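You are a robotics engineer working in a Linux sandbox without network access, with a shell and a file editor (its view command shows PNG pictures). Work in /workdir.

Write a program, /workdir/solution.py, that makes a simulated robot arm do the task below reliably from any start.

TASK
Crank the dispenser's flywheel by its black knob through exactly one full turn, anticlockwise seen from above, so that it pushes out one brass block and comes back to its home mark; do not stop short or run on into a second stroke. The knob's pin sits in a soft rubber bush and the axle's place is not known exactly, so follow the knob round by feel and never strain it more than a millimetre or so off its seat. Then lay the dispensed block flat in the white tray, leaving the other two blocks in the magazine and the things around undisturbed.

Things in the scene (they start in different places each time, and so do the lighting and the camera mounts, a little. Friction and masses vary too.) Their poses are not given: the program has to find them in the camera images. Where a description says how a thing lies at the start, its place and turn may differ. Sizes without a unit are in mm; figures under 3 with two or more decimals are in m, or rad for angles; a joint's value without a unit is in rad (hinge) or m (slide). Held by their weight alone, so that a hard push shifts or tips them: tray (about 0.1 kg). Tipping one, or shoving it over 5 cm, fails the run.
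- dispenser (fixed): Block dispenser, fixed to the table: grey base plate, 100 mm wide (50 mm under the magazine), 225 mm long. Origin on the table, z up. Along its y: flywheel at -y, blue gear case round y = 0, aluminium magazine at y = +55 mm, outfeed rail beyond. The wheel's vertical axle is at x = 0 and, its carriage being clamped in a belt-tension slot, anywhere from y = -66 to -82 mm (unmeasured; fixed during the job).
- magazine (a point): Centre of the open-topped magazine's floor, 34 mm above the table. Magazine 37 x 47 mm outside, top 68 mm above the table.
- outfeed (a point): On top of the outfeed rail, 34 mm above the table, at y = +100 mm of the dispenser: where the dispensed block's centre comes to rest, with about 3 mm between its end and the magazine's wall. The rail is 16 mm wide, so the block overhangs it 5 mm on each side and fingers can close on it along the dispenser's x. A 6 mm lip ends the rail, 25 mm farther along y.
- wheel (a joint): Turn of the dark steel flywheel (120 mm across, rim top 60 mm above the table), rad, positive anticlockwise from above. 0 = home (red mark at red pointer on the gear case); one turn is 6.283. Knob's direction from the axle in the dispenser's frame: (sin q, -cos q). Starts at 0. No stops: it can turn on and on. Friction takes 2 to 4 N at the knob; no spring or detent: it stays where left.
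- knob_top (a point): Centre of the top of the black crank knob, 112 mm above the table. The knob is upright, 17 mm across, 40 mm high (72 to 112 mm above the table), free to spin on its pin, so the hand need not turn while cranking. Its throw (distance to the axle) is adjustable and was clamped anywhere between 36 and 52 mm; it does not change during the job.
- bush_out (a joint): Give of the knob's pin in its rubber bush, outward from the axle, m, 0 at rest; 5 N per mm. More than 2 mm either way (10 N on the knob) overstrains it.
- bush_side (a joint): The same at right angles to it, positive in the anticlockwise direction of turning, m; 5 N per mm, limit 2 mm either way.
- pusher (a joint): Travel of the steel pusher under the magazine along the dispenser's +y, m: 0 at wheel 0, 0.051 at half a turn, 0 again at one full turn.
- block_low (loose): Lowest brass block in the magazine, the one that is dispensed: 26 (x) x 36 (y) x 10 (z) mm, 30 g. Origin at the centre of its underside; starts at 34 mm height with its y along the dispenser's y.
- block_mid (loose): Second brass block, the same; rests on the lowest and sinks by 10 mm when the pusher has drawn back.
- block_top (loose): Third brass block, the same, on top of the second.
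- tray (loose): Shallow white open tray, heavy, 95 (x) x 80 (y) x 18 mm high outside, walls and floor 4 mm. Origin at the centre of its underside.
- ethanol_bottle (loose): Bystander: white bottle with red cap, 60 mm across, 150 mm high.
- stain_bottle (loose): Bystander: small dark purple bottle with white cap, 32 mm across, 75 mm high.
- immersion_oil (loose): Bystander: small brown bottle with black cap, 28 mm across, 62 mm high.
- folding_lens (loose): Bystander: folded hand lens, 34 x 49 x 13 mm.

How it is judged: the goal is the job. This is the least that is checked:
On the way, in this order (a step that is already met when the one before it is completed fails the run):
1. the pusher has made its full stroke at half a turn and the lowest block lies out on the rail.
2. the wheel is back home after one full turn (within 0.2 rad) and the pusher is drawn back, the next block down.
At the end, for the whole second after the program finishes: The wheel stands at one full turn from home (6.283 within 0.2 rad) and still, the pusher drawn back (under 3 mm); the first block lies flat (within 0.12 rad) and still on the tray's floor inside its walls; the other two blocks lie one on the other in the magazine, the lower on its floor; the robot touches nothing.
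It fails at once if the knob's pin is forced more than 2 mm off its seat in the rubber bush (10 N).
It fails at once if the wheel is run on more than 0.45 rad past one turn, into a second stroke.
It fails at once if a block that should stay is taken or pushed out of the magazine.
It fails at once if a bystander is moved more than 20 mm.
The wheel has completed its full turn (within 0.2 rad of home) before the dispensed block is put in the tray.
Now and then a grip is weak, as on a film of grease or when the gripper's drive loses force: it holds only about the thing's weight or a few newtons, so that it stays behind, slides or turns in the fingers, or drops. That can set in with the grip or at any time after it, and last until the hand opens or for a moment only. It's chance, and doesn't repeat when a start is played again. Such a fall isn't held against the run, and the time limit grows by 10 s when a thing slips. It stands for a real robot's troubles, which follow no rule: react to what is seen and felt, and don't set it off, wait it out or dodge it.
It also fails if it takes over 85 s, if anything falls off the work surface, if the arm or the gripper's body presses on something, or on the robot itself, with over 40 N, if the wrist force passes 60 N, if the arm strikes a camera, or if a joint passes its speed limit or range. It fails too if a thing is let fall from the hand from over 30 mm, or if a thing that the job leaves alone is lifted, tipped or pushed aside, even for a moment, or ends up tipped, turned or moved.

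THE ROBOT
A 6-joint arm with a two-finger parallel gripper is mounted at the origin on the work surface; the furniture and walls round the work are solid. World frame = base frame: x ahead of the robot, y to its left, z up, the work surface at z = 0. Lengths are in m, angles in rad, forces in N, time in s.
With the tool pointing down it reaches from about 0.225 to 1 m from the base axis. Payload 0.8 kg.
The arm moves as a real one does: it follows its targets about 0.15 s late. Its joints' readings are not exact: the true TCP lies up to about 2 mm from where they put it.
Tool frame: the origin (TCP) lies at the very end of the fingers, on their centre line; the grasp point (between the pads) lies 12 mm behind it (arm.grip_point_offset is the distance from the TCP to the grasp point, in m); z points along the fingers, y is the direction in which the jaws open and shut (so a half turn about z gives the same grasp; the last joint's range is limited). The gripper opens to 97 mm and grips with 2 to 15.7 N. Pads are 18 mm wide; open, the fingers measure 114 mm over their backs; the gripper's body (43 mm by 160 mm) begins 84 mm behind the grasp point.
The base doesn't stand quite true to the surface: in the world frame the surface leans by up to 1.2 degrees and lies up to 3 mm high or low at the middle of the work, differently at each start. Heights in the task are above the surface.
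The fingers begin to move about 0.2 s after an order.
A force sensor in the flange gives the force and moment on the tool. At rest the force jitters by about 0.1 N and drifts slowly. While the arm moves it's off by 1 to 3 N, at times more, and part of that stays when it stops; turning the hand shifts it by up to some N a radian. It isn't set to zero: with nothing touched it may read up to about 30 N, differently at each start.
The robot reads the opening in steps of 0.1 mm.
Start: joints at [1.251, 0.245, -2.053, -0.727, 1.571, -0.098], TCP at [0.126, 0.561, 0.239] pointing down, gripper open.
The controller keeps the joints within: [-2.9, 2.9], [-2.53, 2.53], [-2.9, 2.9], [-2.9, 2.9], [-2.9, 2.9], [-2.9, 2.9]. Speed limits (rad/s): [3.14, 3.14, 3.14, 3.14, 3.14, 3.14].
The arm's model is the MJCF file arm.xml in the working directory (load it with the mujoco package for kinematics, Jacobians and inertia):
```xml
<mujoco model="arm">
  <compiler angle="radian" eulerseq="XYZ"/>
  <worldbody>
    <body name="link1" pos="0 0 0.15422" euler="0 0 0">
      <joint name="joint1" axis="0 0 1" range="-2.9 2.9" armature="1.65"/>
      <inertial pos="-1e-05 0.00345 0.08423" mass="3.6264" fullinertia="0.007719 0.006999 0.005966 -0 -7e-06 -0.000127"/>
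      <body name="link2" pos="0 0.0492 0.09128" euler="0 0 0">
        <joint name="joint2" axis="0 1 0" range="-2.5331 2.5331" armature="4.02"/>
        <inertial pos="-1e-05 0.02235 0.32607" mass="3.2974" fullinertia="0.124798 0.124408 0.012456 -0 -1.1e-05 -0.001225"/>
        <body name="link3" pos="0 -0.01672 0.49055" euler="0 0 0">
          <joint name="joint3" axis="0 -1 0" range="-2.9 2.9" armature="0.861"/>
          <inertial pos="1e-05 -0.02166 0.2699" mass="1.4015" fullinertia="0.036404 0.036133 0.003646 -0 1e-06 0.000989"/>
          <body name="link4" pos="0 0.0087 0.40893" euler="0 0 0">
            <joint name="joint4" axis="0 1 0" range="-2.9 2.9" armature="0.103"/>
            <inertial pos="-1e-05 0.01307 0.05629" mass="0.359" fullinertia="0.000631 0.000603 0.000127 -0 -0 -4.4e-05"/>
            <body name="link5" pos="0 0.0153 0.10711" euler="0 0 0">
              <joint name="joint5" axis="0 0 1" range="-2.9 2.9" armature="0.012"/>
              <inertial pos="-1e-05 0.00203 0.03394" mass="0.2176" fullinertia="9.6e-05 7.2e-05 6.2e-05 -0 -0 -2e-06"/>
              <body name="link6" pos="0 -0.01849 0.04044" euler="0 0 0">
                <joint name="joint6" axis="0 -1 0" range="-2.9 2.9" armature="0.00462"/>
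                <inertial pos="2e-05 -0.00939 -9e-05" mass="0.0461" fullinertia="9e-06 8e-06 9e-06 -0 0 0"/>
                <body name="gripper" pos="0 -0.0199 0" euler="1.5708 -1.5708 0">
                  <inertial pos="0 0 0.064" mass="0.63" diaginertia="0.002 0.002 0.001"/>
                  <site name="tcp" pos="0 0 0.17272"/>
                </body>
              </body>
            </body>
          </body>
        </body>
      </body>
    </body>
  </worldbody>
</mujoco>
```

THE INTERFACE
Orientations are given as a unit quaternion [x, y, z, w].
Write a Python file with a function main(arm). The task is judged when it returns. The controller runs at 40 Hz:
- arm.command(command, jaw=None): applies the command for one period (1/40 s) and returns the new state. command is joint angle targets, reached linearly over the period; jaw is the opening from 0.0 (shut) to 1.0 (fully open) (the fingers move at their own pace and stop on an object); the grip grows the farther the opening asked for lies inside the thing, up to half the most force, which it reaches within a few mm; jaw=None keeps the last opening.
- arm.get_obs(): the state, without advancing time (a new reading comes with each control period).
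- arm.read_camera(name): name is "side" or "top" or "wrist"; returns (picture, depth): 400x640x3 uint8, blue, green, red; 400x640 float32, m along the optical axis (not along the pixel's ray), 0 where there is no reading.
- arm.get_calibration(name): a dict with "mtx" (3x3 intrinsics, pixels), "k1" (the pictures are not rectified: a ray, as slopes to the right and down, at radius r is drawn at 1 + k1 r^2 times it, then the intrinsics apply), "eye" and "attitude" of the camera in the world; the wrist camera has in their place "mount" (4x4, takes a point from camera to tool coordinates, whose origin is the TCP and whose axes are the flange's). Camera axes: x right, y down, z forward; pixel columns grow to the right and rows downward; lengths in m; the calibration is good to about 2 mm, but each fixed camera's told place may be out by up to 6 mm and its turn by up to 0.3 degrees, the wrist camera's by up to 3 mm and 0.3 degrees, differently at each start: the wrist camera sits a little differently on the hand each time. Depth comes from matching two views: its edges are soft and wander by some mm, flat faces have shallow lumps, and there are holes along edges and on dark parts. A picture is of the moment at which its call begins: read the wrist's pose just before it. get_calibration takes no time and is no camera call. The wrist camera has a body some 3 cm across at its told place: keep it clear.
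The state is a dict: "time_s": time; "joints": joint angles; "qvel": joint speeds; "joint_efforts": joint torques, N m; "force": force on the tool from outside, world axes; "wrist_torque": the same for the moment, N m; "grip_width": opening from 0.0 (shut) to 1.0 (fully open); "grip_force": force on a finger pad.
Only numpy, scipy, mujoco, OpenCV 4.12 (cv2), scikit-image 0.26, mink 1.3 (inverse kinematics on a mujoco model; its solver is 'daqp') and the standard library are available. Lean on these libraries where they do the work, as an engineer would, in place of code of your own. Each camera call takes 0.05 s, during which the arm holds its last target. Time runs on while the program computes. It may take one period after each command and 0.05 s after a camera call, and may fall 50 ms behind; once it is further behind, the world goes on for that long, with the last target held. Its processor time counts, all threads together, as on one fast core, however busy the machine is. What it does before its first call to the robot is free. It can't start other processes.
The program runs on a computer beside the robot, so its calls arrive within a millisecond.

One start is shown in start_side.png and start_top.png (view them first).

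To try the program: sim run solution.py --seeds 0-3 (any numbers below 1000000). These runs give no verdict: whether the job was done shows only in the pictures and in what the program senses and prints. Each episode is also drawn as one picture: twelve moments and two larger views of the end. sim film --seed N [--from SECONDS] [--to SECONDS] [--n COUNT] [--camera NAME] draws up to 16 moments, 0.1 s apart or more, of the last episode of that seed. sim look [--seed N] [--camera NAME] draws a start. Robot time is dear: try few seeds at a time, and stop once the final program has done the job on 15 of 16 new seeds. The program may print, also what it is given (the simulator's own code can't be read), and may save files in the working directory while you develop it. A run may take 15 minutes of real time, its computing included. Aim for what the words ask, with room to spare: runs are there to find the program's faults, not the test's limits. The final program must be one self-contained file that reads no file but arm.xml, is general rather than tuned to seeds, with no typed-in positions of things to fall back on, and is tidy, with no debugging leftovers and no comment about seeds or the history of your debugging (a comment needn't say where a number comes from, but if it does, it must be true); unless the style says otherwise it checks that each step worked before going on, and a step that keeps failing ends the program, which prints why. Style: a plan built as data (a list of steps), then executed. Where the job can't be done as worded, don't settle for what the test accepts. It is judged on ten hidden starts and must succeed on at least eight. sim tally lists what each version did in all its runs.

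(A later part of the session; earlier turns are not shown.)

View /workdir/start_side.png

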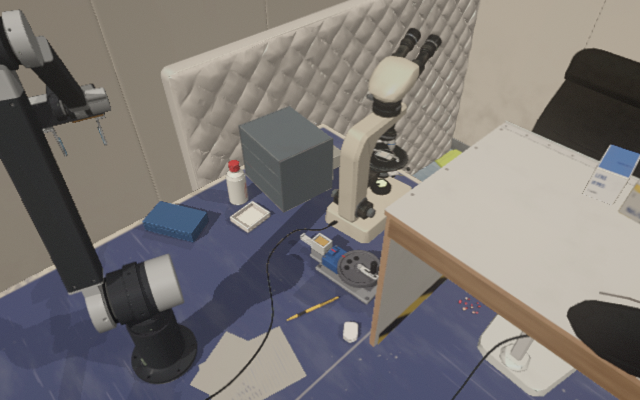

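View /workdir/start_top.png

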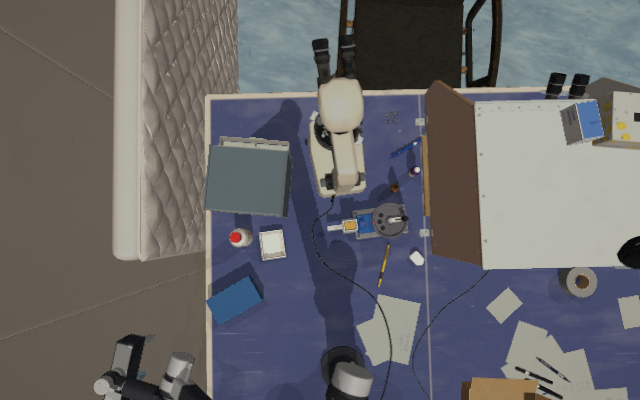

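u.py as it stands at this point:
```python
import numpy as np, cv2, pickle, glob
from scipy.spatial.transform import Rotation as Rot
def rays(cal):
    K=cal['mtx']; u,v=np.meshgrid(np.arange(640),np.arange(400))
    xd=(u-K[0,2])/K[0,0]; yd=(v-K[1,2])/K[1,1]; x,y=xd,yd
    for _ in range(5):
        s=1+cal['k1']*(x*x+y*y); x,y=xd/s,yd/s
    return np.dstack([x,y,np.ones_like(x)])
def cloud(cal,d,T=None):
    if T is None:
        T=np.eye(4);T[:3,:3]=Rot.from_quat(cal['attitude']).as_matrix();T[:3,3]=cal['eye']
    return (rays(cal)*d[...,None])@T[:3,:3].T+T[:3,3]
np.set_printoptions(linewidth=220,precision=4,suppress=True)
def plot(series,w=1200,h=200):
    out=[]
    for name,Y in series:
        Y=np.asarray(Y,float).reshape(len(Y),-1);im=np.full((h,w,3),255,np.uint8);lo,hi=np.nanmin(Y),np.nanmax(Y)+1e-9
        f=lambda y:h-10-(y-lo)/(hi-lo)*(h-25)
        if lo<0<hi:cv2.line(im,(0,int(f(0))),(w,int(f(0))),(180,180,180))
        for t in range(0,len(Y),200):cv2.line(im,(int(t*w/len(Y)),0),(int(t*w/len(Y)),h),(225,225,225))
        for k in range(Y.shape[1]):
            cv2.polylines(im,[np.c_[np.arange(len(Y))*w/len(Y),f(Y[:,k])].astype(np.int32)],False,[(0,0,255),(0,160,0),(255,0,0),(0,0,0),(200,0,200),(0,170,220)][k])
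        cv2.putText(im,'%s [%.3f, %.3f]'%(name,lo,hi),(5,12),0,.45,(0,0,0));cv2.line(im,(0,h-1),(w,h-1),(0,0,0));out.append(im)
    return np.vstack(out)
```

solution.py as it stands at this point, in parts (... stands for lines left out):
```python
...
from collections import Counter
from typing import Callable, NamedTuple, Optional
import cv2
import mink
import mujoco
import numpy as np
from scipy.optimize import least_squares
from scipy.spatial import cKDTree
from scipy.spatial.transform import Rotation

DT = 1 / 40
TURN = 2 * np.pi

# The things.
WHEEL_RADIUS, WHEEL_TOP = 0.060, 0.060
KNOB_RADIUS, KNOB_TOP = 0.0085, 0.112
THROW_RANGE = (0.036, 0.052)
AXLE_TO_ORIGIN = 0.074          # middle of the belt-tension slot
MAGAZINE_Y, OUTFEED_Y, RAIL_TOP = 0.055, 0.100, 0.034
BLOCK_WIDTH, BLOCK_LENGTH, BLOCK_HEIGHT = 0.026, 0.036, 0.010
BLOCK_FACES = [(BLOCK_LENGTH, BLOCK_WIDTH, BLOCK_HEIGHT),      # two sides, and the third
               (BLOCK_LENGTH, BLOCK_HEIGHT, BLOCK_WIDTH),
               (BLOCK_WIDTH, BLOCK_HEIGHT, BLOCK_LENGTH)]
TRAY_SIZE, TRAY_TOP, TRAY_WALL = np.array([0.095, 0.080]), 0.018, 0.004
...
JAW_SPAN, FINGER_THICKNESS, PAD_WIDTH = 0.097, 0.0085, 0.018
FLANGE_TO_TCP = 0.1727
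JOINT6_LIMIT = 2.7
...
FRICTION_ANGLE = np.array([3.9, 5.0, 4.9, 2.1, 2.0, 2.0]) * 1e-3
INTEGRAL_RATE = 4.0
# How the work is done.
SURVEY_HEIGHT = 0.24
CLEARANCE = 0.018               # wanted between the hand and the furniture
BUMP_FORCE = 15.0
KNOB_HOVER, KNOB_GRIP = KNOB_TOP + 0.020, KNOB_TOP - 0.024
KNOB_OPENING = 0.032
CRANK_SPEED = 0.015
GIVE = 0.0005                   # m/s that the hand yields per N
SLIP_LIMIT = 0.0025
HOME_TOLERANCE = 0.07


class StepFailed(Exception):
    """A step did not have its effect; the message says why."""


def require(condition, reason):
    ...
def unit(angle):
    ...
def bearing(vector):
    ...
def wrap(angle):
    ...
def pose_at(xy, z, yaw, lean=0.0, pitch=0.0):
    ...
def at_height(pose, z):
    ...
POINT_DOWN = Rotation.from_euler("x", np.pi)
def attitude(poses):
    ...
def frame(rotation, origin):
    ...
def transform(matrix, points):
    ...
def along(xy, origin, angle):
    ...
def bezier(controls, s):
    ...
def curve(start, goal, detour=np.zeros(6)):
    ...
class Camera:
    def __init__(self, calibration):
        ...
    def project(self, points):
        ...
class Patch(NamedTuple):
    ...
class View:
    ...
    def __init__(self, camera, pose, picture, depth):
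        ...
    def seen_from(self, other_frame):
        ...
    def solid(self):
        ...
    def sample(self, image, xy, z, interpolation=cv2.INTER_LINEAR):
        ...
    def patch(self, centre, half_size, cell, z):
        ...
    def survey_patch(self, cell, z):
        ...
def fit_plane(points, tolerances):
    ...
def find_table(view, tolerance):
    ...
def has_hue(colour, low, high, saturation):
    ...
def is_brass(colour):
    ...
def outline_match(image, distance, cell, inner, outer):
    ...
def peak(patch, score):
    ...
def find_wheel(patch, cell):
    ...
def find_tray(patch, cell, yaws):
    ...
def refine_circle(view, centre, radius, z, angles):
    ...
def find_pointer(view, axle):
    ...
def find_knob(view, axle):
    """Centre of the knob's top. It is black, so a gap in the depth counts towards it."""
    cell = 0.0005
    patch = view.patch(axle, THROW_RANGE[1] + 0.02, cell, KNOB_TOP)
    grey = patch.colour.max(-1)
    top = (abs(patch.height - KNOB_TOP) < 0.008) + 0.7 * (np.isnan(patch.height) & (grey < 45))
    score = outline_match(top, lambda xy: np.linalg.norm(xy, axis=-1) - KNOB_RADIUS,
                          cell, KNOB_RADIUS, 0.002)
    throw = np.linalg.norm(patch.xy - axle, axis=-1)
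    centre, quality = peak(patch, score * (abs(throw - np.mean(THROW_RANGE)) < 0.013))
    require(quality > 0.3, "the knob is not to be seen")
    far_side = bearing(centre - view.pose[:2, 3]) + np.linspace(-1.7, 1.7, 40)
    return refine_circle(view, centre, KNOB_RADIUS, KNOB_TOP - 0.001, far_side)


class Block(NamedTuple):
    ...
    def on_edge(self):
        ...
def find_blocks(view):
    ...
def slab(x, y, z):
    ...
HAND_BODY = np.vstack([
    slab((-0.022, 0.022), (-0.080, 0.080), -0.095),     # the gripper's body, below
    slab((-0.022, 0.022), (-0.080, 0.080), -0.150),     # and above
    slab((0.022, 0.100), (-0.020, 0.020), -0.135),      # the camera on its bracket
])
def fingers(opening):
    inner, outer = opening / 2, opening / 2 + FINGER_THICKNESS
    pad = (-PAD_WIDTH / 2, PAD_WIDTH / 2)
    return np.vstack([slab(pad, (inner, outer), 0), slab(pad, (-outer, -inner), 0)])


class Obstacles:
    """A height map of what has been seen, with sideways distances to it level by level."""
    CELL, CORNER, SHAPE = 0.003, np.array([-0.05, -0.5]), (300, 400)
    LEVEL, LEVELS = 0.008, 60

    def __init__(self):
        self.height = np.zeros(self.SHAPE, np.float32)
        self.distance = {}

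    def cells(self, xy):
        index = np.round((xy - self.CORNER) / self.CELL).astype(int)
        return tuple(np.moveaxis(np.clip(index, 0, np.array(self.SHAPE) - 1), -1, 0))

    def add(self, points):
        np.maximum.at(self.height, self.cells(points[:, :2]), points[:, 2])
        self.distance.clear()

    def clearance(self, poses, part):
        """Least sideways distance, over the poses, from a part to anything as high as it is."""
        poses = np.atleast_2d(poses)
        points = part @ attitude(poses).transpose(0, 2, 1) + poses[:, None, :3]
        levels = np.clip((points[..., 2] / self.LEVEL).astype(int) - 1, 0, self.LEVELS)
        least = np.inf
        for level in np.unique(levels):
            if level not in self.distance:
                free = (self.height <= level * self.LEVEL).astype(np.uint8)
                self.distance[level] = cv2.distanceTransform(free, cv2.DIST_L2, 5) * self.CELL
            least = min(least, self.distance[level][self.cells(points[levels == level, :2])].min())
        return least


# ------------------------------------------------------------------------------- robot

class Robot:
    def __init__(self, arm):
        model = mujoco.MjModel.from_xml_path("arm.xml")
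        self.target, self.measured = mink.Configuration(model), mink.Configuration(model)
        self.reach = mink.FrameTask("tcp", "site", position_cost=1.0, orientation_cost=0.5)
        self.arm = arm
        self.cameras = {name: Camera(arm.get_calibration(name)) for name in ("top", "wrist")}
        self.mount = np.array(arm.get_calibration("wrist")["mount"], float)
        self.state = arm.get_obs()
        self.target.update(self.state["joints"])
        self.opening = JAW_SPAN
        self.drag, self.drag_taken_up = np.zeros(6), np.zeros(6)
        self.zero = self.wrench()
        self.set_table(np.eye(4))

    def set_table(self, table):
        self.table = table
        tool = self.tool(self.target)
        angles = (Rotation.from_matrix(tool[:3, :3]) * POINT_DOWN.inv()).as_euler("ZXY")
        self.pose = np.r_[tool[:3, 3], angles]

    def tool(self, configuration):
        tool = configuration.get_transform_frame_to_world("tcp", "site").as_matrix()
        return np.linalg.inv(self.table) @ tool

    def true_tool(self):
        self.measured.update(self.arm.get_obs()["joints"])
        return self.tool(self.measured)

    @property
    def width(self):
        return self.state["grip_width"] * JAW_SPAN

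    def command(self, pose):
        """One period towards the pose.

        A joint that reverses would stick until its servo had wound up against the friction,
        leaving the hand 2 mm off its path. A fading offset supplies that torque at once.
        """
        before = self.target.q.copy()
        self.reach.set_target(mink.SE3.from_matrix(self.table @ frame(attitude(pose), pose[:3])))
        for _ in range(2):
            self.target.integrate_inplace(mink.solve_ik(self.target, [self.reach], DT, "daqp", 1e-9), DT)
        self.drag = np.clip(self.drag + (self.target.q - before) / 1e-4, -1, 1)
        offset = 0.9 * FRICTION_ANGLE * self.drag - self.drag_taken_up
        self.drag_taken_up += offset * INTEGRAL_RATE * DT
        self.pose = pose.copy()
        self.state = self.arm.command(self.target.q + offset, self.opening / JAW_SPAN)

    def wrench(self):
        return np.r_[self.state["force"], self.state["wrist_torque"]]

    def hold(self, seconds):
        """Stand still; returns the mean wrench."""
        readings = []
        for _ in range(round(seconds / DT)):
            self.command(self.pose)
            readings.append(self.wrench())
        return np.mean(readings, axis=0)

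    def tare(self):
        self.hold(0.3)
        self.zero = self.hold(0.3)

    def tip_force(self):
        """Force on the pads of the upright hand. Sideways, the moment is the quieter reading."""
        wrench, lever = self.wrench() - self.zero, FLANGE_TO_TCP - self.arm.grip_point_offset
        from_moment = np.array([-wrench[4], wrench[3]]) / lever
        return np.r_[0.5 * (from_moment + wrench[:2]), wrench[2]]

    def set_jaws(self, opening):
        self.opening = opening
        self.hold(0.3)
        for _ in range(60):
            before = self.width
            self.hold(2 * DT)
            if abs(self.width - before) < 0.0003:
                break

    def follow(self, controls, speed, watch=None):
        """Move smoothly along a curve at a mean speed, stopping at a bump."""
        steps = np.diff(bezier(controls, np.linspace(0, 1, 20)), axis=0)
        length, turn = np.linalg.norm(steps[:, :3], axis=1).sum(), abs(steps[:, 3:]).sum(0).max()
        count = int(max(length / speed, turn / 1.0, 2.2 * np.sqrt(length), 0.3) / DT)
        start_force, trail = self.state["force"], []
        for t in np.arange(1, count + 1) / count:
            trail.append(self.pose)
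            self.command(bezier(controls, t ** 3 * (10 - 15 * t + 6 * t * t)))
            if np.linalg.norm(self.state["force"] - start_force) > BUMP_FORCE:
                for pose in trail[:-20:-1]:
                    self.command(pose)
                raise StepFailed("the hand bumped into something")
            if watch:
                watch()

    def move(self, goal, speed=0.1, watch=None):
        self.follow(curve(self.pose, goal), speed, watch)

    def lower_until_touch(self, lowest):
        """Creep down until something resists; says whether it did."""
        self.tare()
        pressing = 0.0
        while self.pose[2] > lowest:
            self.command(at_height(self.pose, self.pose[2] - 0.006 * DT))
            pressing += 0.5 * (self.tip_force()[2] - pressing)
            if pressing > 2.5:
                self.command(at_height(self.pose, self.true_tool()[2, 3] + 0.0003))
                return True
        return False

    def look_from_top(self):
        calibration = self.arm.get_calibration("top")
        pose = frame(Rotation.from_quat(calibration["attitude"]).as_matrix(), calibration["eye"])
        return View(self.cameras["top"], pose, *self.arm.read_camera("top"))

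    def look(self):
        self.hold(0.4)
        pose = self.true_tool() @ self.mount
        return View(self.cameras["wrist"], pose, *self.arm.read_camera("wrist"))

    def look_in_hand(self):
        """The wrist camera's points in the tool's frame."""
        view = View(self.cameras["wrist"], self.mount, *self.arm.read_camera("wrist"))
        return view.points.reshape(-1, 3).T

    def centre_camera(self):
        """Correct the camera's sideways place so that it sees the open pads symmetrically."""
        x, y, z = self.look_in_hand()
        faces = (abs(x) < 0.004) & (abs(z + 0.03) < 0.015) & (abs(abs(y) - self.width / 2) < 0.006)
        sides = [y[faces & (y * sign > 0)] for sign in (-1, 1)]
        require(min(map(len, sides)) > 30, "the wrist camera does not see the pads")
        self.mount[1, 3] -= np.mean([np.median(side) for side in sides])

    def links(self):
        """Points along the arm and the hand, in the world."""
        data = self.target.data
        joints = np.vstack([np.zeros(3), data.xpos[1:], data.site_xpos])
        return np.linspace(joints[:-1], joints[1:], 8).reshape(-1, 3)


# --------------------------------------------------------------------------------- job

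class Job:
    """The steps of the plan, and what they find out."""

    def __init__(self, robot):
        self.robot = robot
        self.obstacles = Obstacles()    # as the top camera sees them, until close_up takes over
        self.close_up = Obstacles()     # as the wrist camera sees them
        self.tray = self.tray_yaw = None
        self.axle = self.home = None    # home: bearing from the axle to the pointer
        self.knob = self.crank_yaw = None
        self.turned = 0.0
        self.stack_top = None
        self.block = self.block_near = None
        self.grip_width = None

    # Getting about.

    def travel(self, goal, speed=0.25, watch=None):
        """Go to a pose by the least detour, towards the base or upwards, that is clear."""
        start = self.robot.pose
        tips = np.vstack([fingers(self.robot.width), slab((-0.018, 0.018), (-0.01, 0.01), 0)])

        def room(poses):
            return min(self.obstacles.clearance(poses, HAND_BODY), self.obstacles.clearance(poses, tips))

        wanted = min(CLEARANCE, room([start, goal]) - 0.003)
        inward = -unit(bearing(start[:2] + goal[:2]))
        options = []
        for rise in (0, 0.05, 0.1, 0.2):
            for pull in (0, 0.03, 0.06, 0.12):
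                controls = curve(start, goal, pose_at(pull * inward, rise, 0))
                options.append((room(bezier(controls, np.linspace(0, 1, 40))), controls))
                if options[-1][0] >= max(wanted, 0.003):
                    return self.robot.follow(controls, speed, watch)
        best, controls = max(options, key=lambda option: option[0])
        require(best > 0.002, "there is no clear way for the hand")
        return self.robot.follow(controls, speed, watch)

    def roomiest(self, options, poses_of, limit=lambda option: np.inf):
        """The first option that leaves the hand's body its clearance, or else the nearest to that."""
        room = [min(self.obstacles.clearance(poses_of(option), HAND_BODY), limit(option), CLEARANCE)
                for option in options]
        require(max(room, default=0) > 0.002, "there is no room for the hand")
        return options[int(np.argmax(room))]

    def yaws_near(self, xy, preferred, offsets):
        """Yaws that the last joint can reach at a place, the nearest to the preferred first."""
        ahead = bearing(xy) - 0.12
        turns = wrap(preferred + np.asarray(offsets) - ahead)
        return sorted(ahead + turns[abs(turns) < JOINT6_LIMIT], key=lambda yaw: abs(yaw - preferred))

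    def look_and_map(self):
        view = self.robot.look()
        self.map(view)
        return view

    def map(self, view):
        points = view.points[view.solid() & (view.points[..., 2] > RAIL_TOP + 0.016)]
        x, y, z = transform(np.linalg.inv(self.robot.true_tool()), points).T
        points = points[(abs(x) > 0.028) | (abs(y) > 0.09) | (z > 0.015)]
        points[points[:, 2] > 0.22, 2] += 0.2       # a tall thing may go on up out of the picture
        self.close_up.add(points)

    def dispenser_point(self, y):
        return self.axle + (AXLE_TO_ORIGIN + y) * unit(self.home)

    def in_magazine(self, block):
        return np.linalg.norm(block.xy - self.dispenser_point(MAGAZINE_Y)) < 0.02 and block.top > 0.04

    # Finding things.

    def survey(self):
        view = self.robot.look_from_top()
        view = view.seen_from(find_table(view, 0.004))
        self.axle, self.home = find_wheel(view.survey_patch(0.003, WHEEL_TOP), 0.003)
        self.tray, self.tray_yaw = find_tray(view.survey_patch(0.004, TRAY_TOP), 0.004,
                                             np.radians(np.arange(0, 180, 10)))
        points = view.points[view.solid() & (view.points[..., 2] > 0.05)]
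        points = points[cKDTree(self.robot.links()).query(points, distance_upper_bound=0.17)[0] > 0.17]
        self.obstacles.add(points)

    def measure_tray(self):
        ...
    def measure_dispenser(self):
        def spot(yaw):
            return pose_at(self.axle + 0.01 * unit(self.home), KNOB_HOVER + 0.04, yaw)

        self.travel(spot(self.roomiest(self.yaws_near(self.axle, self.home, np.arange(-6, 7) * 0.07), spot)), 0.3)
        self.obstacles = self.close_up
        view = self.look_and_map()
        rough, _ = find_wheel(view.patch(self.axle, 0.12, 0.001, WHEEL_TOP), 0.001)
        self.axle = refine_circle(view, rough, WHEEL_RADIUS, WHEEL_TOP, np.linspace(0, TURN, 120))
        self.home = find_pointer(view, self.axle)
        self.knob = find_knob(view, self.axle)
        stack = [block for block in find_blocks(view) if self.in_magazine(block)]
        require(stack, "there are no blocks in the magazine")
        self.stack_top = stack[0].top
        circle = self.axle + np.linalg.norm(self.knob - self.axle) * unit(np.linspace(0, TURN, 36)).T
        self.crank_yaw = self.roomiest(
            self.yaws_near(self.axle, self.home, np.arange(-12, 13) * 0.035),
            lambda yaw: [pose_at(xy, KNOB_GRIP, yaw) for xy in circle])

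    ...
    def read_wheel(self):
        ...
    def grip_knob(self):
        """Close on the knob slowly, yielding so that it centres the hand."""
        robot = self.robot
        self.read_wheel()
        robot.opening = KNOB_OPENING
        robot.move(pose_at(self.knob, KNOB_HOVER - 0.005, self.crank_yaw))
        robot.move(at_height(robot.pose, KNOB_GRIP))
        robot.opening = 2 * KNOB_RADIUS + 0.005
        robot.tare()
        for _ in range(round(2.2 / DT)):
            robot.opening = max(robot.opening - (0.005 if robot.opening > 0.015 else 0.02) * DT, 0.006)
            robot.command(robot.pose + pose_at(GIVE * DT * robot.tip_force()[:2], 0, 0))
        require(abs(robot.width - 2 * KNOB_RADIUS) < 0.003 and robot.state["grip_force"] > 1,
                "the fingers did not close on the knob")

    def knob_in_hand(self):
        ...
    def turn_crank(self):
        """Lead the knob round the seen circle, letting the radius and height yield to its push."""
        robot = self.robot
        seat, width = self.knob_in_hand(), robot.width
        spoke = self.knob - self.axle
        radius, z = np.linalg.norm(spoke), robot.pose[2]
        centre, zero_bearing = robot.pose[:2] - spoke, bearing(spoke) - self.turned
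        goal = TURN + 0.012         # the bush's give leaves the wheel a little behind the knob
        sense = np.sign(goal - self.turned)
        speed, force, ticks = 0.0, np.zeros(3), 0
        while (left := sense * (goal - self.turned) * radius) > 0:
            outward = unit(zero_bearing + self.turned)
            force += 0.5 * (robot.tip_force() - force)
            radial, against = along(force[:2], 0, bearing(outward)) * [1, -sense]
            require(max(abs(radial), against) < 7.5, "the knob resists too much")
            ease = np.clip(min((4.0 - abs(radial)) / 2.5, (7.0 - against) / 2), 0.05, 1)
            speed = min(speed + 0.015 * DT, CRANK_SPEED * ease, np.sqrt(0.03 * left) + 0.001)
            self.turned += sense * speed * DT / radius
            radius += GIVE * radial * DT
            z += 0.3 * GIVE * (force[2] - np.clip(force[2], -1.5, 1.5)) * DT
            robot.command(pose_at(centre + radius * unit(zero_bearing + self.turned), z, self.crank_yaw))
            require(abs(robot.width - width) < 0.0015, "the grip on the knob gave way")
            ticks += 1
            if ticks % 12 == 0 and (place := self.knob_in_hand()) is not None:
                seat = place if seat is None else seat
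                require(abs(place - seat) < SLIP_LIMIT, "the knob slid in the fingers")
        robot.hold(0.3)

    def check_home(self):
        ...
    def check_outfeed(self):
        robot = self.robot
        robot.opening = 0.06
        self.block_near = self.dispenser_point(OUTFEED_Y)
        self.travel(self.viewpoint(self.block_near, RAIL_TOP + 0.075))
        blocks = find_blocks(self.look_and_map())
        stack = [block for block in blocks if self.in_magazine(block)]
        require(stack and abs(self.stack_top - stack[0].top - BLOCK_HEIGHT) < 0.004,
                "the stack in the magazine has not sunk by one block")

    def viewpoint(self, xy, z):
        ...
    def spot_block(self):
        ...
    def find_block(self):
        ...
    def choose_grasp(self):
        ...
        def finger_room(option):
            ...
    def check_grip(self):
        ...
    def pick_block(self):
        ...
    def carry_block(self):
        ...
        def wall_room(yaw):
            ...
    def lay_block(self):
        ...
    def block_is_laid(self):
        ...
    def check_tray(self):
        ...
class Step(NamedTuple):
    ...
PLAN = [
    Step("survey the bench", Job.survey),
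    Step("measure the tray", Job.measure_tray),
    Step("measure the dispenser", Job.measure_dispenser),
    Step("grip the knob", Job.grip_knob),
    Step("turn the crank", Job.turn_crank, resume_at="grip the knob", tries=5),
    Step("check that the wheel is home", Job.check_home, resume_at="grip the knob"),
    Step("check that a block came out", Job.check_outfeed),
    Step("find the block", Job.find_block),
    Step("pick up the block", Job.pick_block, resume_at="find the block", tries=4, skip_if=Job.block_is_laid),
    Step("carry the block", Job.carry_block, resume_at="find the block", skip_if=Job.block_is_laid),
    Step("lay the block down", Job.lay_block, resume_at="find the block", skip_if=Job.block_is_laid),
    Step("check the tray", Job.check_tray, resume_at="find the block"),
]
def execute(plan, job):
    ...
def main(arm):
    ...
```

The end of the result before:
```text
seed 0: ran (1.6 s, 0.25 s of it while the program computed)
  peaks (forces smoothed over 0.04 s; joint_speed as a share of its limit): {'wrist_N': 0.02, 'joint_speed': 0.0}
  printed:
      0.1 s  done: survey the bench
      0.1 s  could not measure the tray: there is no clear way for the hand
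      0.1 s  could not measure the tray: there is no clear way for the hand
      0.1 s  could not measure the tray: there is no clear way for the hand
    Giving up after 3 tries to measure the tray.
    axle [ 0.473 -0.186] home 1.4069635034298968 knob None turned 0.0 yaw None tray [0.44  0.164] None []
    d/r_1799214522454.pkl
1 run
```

```bash
cd /workdir; python - <<'E'
s=open('solution.py').read()
s=s.replace('''        points = points[cKDTree(self.robot.links()).query(points, distance_upper_bound=0.17)[0] > 0.17]
        self.obstacles.add(points)
''','''        from_robot = cKDTree(self.robot.links()).query(points[:, :2], distance_upper_bound=0.2)[0]
        self.obstacles.add(points[from_robot > 0.15])
''')
s=s.replace('"""Points along the arm and the hand, in the world."""','"""Points on the table under the arm and the hand."""').replace("np.linspace(joints[:-1], joints[1:], 8).reshape(-1, 3)","np.linspace(joints[:-1, :2], joints[1:, :2], 8).reshape(-1, 2)").replace("links()","footprint()").replace("def links","def footprint")
open('solution.py','w').write(s)
E
cat solution.py devtail.py > dev.py; sim run dev.py --seeds 0; python an.py $(ls d/r_*|tail -1)
```

```text
seed 0: ran (34.25 s, 0.28 s of it while the program computed)
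  peaks (forces smoothed over 0.04 s; joint_speed as a share of its limit): {'wrist_N': 11.09, 'joint_speed': 0.42}
  printed:
      0.1 s  done: survey the bench
      2.3 s  done: measure the tray
      4.0 s  done: measure the dispenser
      8.8 s  done: grip the knob
     28.6 s  done: turn the crank
     29.9 s  done: check that the wheel is home
     31.4 s  could not check that a block came out: the stack in the magazine has not sunk by one block
     32.2 s  could not check that a block came out: the stack in the magazine has not sunk by one block
     32.9 s  could not check that a block came out: the stack in the magazine has not sunk by one block
    Giving up after 3 tries to check that a block came out.
    axle [ 0.4661 -0.1889] home 1.3790081848081914 knob [ 0.4584 -0.2238] turned 6.2565070580578945 yaw 1.3790081848081919 tray [0.4325 0.1625] None ['measure_dispenser 100', 'measure_dispenser 110', 'viewpoint 26', 'viewpoint 26', 'viewpoint 26']
    d/r_1799214592307.pkl
seed 0 drawn, picture: /workdir/pics/film_6_0.png
1 run
d/r_1799214592307.pkl r seen 35.7 felt 36.4 centre err [-0.5576  0.735 ] max rad/tan [4.1051 4.6985] Fz 11.312774509859956 inhand 0 56 5.432248115539551 7.413330487906933 grip 7.843247205018997 16.91271748135874
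```

View /workdir/m2.png

```bash
cd /workdir; cat > ims.py <<'E'
from u import *
import sys,solution as S
D=pickle.load(open(sys.argv[1],'rb'));c=S.Camera(D['cal']);I=[]
for t,T,im,d in D['im']:
    print(round(t,1),[np.r_[b.xy,b.top,b.yaw,b.size,b.tilt] for b in S.find_blocks(S.View(c,T,im,d))]);im=im.copy();cv2.putText(im,'%.1f'%t,(5,25),0,.8,(0,255,0),2);I.append(im)
I=I[-9:]
while len(I)%3:I.append(I[0]*0)
cv2.imwrite('m.png',np.vstack([np.hstack(I[i:i+3]) for i in range(0,len(I),3)]))
E
python ims.py $(ls d/r_*|tail -1)
```

View /workdir/m.png

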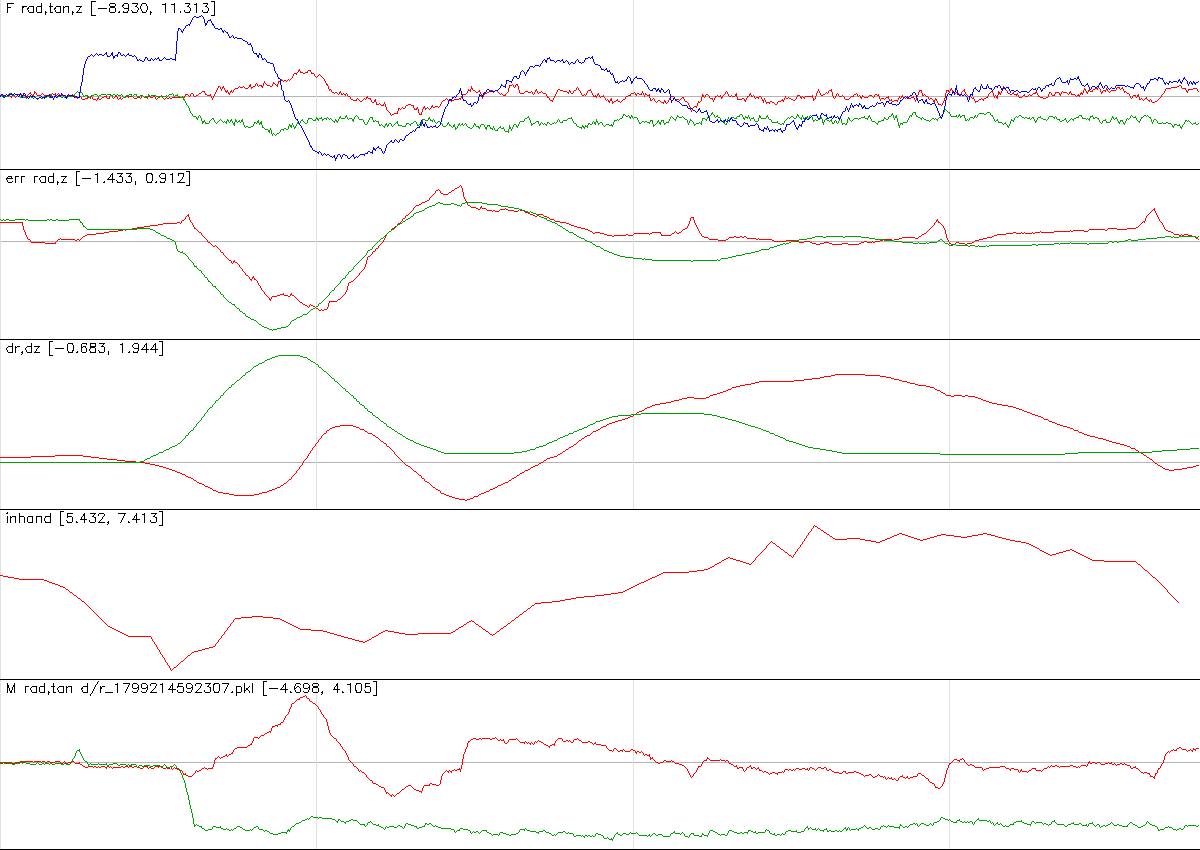

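```text
2.3 [array([ 0.4912, -0.0654,  0.0659,  1.3895,  0.0325,  0.0252,  0.0221])]
4.0 [array([ 0.4899, -0.0637,  0.0654,  1.3825,  0.0352,  0.025 ,  0.0046])]
5.2 []
29.9 []
31.4 [array([ 0.5   , -0.0189,  0.0454,  1.3805,  0.0353,  0.0255,  0.0024]), array([ 0.652 , -0.1337,  0.0467,  1.2571,  0.0308,  0.0213,  0.3424])]
32.2 [array([ 0.4996, -0.0188,  0.0454,  1.3813,  0.0353,  0.0255,  0.0032])]
32.9 [array([ 0.4997, -0.0185,  0.0454,  1.3808,  0.0361,  0.0255,  0.0038])]
```

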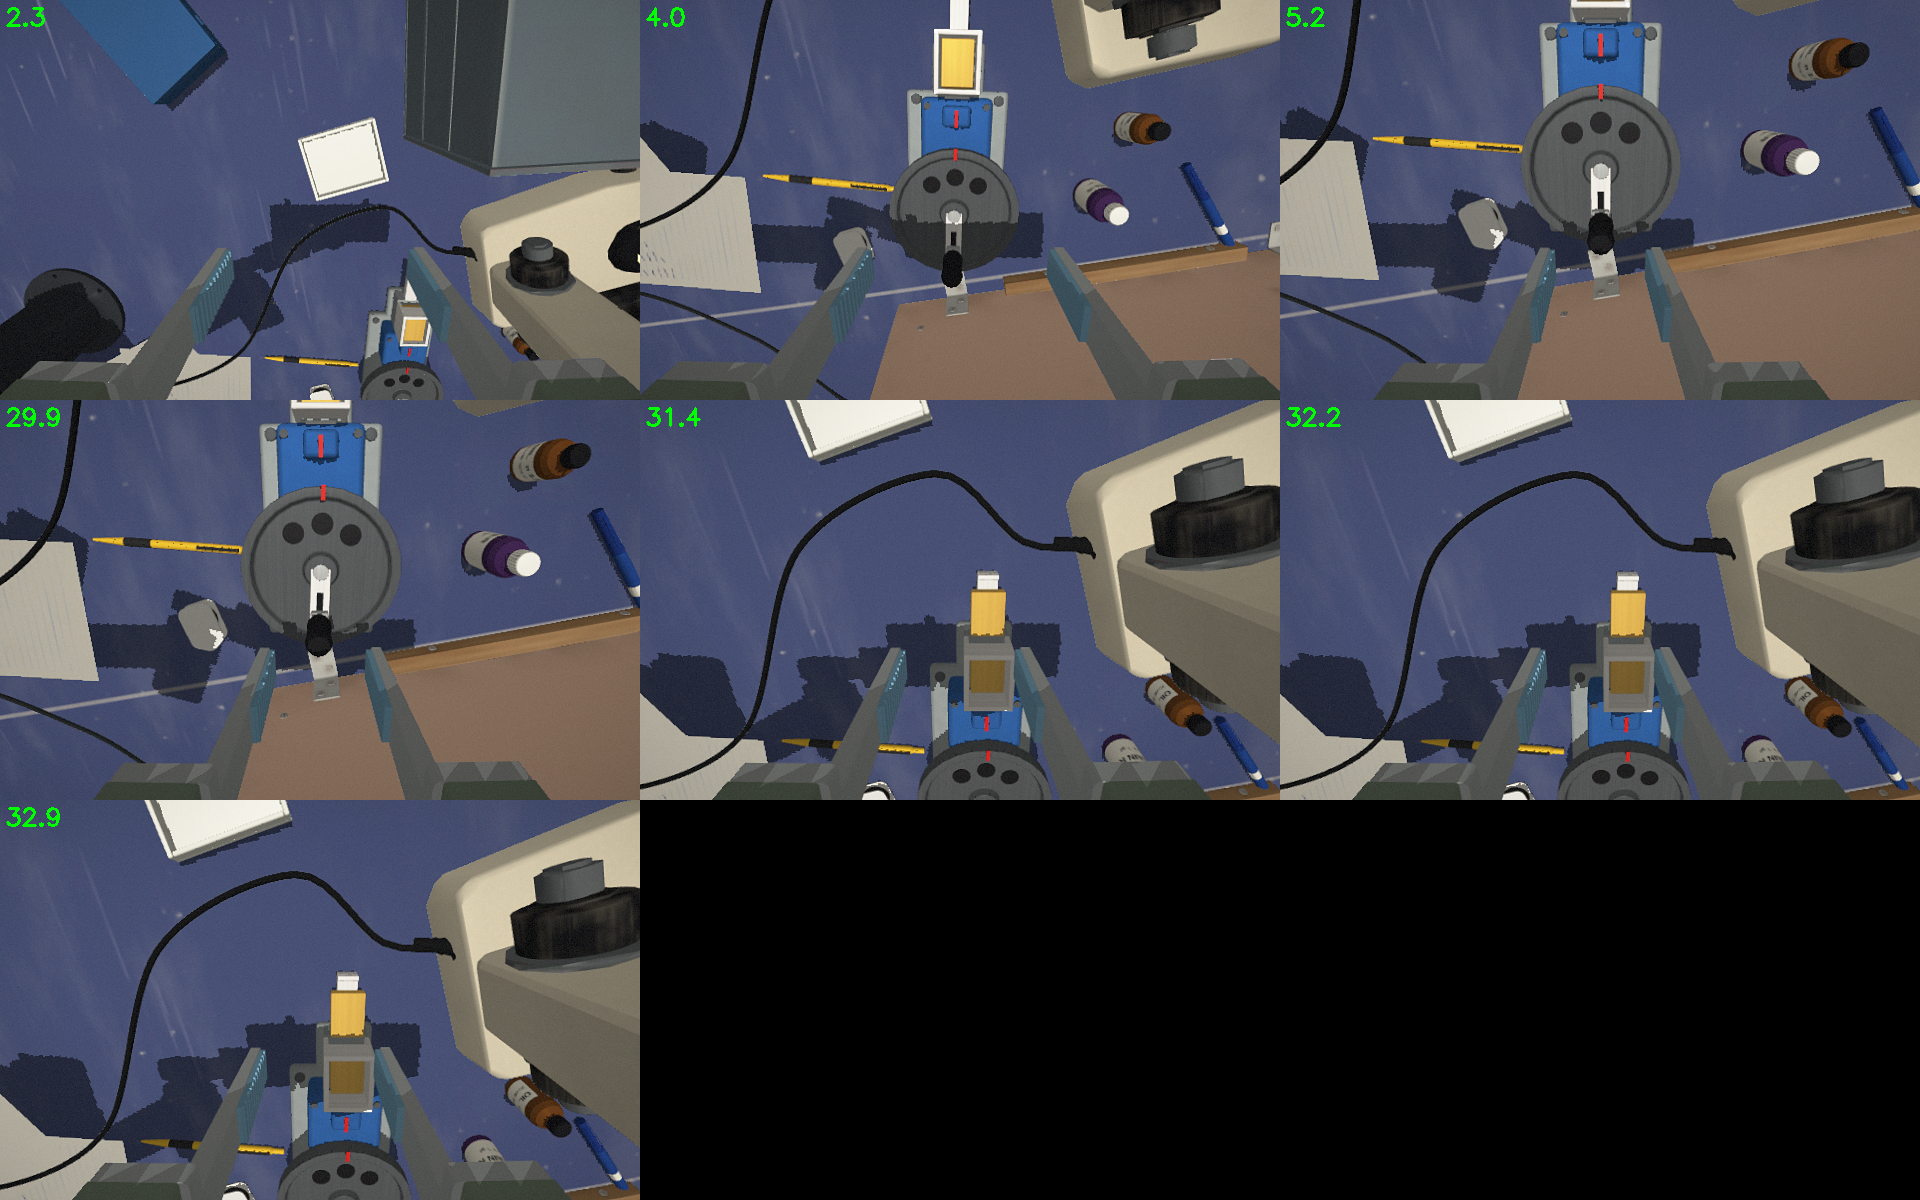

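```bash
cd /workdir; python - <<'E'
s=open('solution.py').read()
def R(a,b):
    global s
    assert s.count(a)==1,a
    s=s.replace(a,b)
R('''GIVE = 0.0005                   # m/s that the hand yields per N
SLIP_LIMIT = 0.0025
''','''SPRING = np.array([0.05, 0.05, 0.10]) * 1e-3    # m that the hand gives at once per N
CREEP = np.array([0.50, 0.50, 0.07]) * 1e-3     # m/s that it goes on yielding per N
SLIP_LIMIT = 0.0035
''')
R('''        for _ in range(round(2.2 / DT)):
''','''        rest = robot.pose[:3].copy()
        for _ in range(round(2.2 / DT)):
''')
R('''            robot.command(robot.pose + pose_at(GIVE * DT * robot.tip_force()[:2], 0, 0))
''','''            force = robot.tip_force()
            rest += CREEP * force * DT
            robot.command(np.r_[rest + SPRING * force, robot.pose[3:]])
''')
R('''            radius += GIVE * radial * DT
            z += 0.3 * GIVE * (force[2] - np.clip(force[2], -1.5, 1.5)) * DT
            robot.command(pose_at(centre + radius * unit(zero_bearing + self.turned), z, self.crank_yaw))
''','''            radius += CREEP[0] * radial * DT
            z += CREEP[2] * force[2] * DT
            xy = centre + (radius + SPRING[0] * radial) * unit(zero_bearing + self.turned)
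            robot.command(pose_at(xy, z + SPRING[2] * force[2], self.crank_yaw))
''')
R('''        stack = [block for block in find_blocks(view) if self.in_magazine(block)]
        require(stack, "there are no blocks in the magazine")
        self.stack_top = stack[0].top
''','''        self.stack_top = self.stack_height(view)
''')
R('''        blocks = find_blocks(self.look_and_map())
        stack = [block for block in blocks if self.in_magazine(block)]
        require(stack and abs(self.stack_top - stack[0].top - BLOCK_HEIGHT) < 0.004,
                "the stack in the magazine has not sunk by one block")
''','''        sunk = self.stack_top - self.stack_height(self.look_and_map())
        require(abs(sunk - BLOCK_HEIGHT) < 0.004, "the stack in the magazine has not sunk by one block")
''')
R('''    # Finding things.
''','''    def stack_height(self, view):
        """Height of the top block in the magazine."""
        offset = along(view.points[..., :2], self.dispenser_point(MAGAZINE_Y), self.home)
        heights = view.points[(abs(offset) < 0.008).all(-1) & is_brass(view.picture), 2]
        require(len(heights) > 20, "no block is to be seen in the magazine")
        return np.median(heights)

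    # Finding things.
''')
R("KNOB_TOP - 0.001, far_side)","KNOB_TOP - KNOB_ROUNDING, far_side)")
R("KNOB_RADIUS, KNOB_TOP = 0.0085, 0.112\n","KNOB_RADIUS, KNOB_TOP = 0.0085, 0.112\nKNOB_ROUNDING = 0.0025          # how far below its top the knob's outline is seen\n")
open('solution.py','w').write(s)
E
cat solution.py devtail.py > dev.py; sim run dev.py --seeds 10-11; python an.py $(ls d/r_*|tail -2)
```

View /workdir/m2.png

```text
seed 10: stopped at 31.71 s: the arm or the gripper's body pressed on something with over 40 N (gripper body/arm wrist3 on polarising_microscope_c2) (31.71 s, 0.26 s of it while the program computed)
  peaks (forces smoothed over 0.04 s; joint_speed as a share of its limit): {'wrist_N': 39.23, 'joint_speed': 0.42}
  printed:
      0.1 s  done: survey the bench
      2.2 s  done: measure the tray
      4.0 s  done: measure the dispenser
      8.8 s  done: grip the knob
     29.3 s  done: turn the crank
     30.7 s  done: check that the wheel is home
    axle [ 0.5035 -0.2026] home 1.4330601358345523 knob [ 0.4975 -0.2423] turned 6.272186934487302 yaw 1.4330601358345518 tray [0.4305 0.2005] None ['measure_dispenser 84', 'measure_dispenser 110', 'viewpoint 43']
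    d/r_1799214699483.pkl
seed 11: ran (48.46 s, 0.36 s of it while the program computed)
  peaks (forces smoothed over 0.04 s; joint_speed as a share of its limit): {'wrist_N': 9.33, 'joint_speed': 0.44}
  printed:
      0.1 s  done: survey the bench
      2.0 s  done: measure the tray
      3.9 s  done: measure the dispenser
      8.8 s  done: grip the knob
     35.2 s  done: turn the crank
     36.5 s  done: check that the wheel is home
     38.0 s  done: check that a block came out
     38.5 s  done: find the block
     40.8 s  done: pick up the block
     42.9 s  done: carry the block
     46.6 s  done: lay the block down
     47.0 s  done: check the tray
    The wheel is home and the block lies in the tray.
    axle [ 0.4255 -0.2009] home 1.3808080388761808 knob [ 0.4155 -0.2514] turned 6.277678203124021 yaw 1.3808080388761805 tray [0.398 0.269] Block(xy=array([0.3985, 0.2688]), top=np.float64(0.014796195575269453), yaw=np.float64(1.3922837068205036), size=array([0.0366, 0.0256]), tilt=np.float64(0.003242977314711701)) ['measure_dispenser 87', 'measure_dispenser 30', 'viewpoint 190', 'choose_grasp 48', '[ 0.458 -0.03   0.035  1.392  0.     0.     0.039]', 'carry_block 22']
    d/r_1799214741764.pkl
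seed 10 drawn, picture: /workdir/pics/film_8_10.png
seed 11 drawn, picture: /workdir/pics/film_8_11.png
2 run
d/r_1799214592307.pkl r seen 35.7 felt 36.4 centre err [-0.5576  0.735 ] max rad/tan [4.1051 4.6985] Fz 11.312774509859956 inhand 0 56 5.432248115539551 7.413330487906933 grip 7.843247205018997 16.91271748135874
d/r_1799214741764.pkl r seen 51.5 felt 51.6 centre err [-0.2225  0.1291] max rad/tan [2.0229 2.9498] Fz 9.303327498426492 inhand 0 75 6.276189349591732 7.53452442586422 grip 7.847616076469421 16.91271748135874
```

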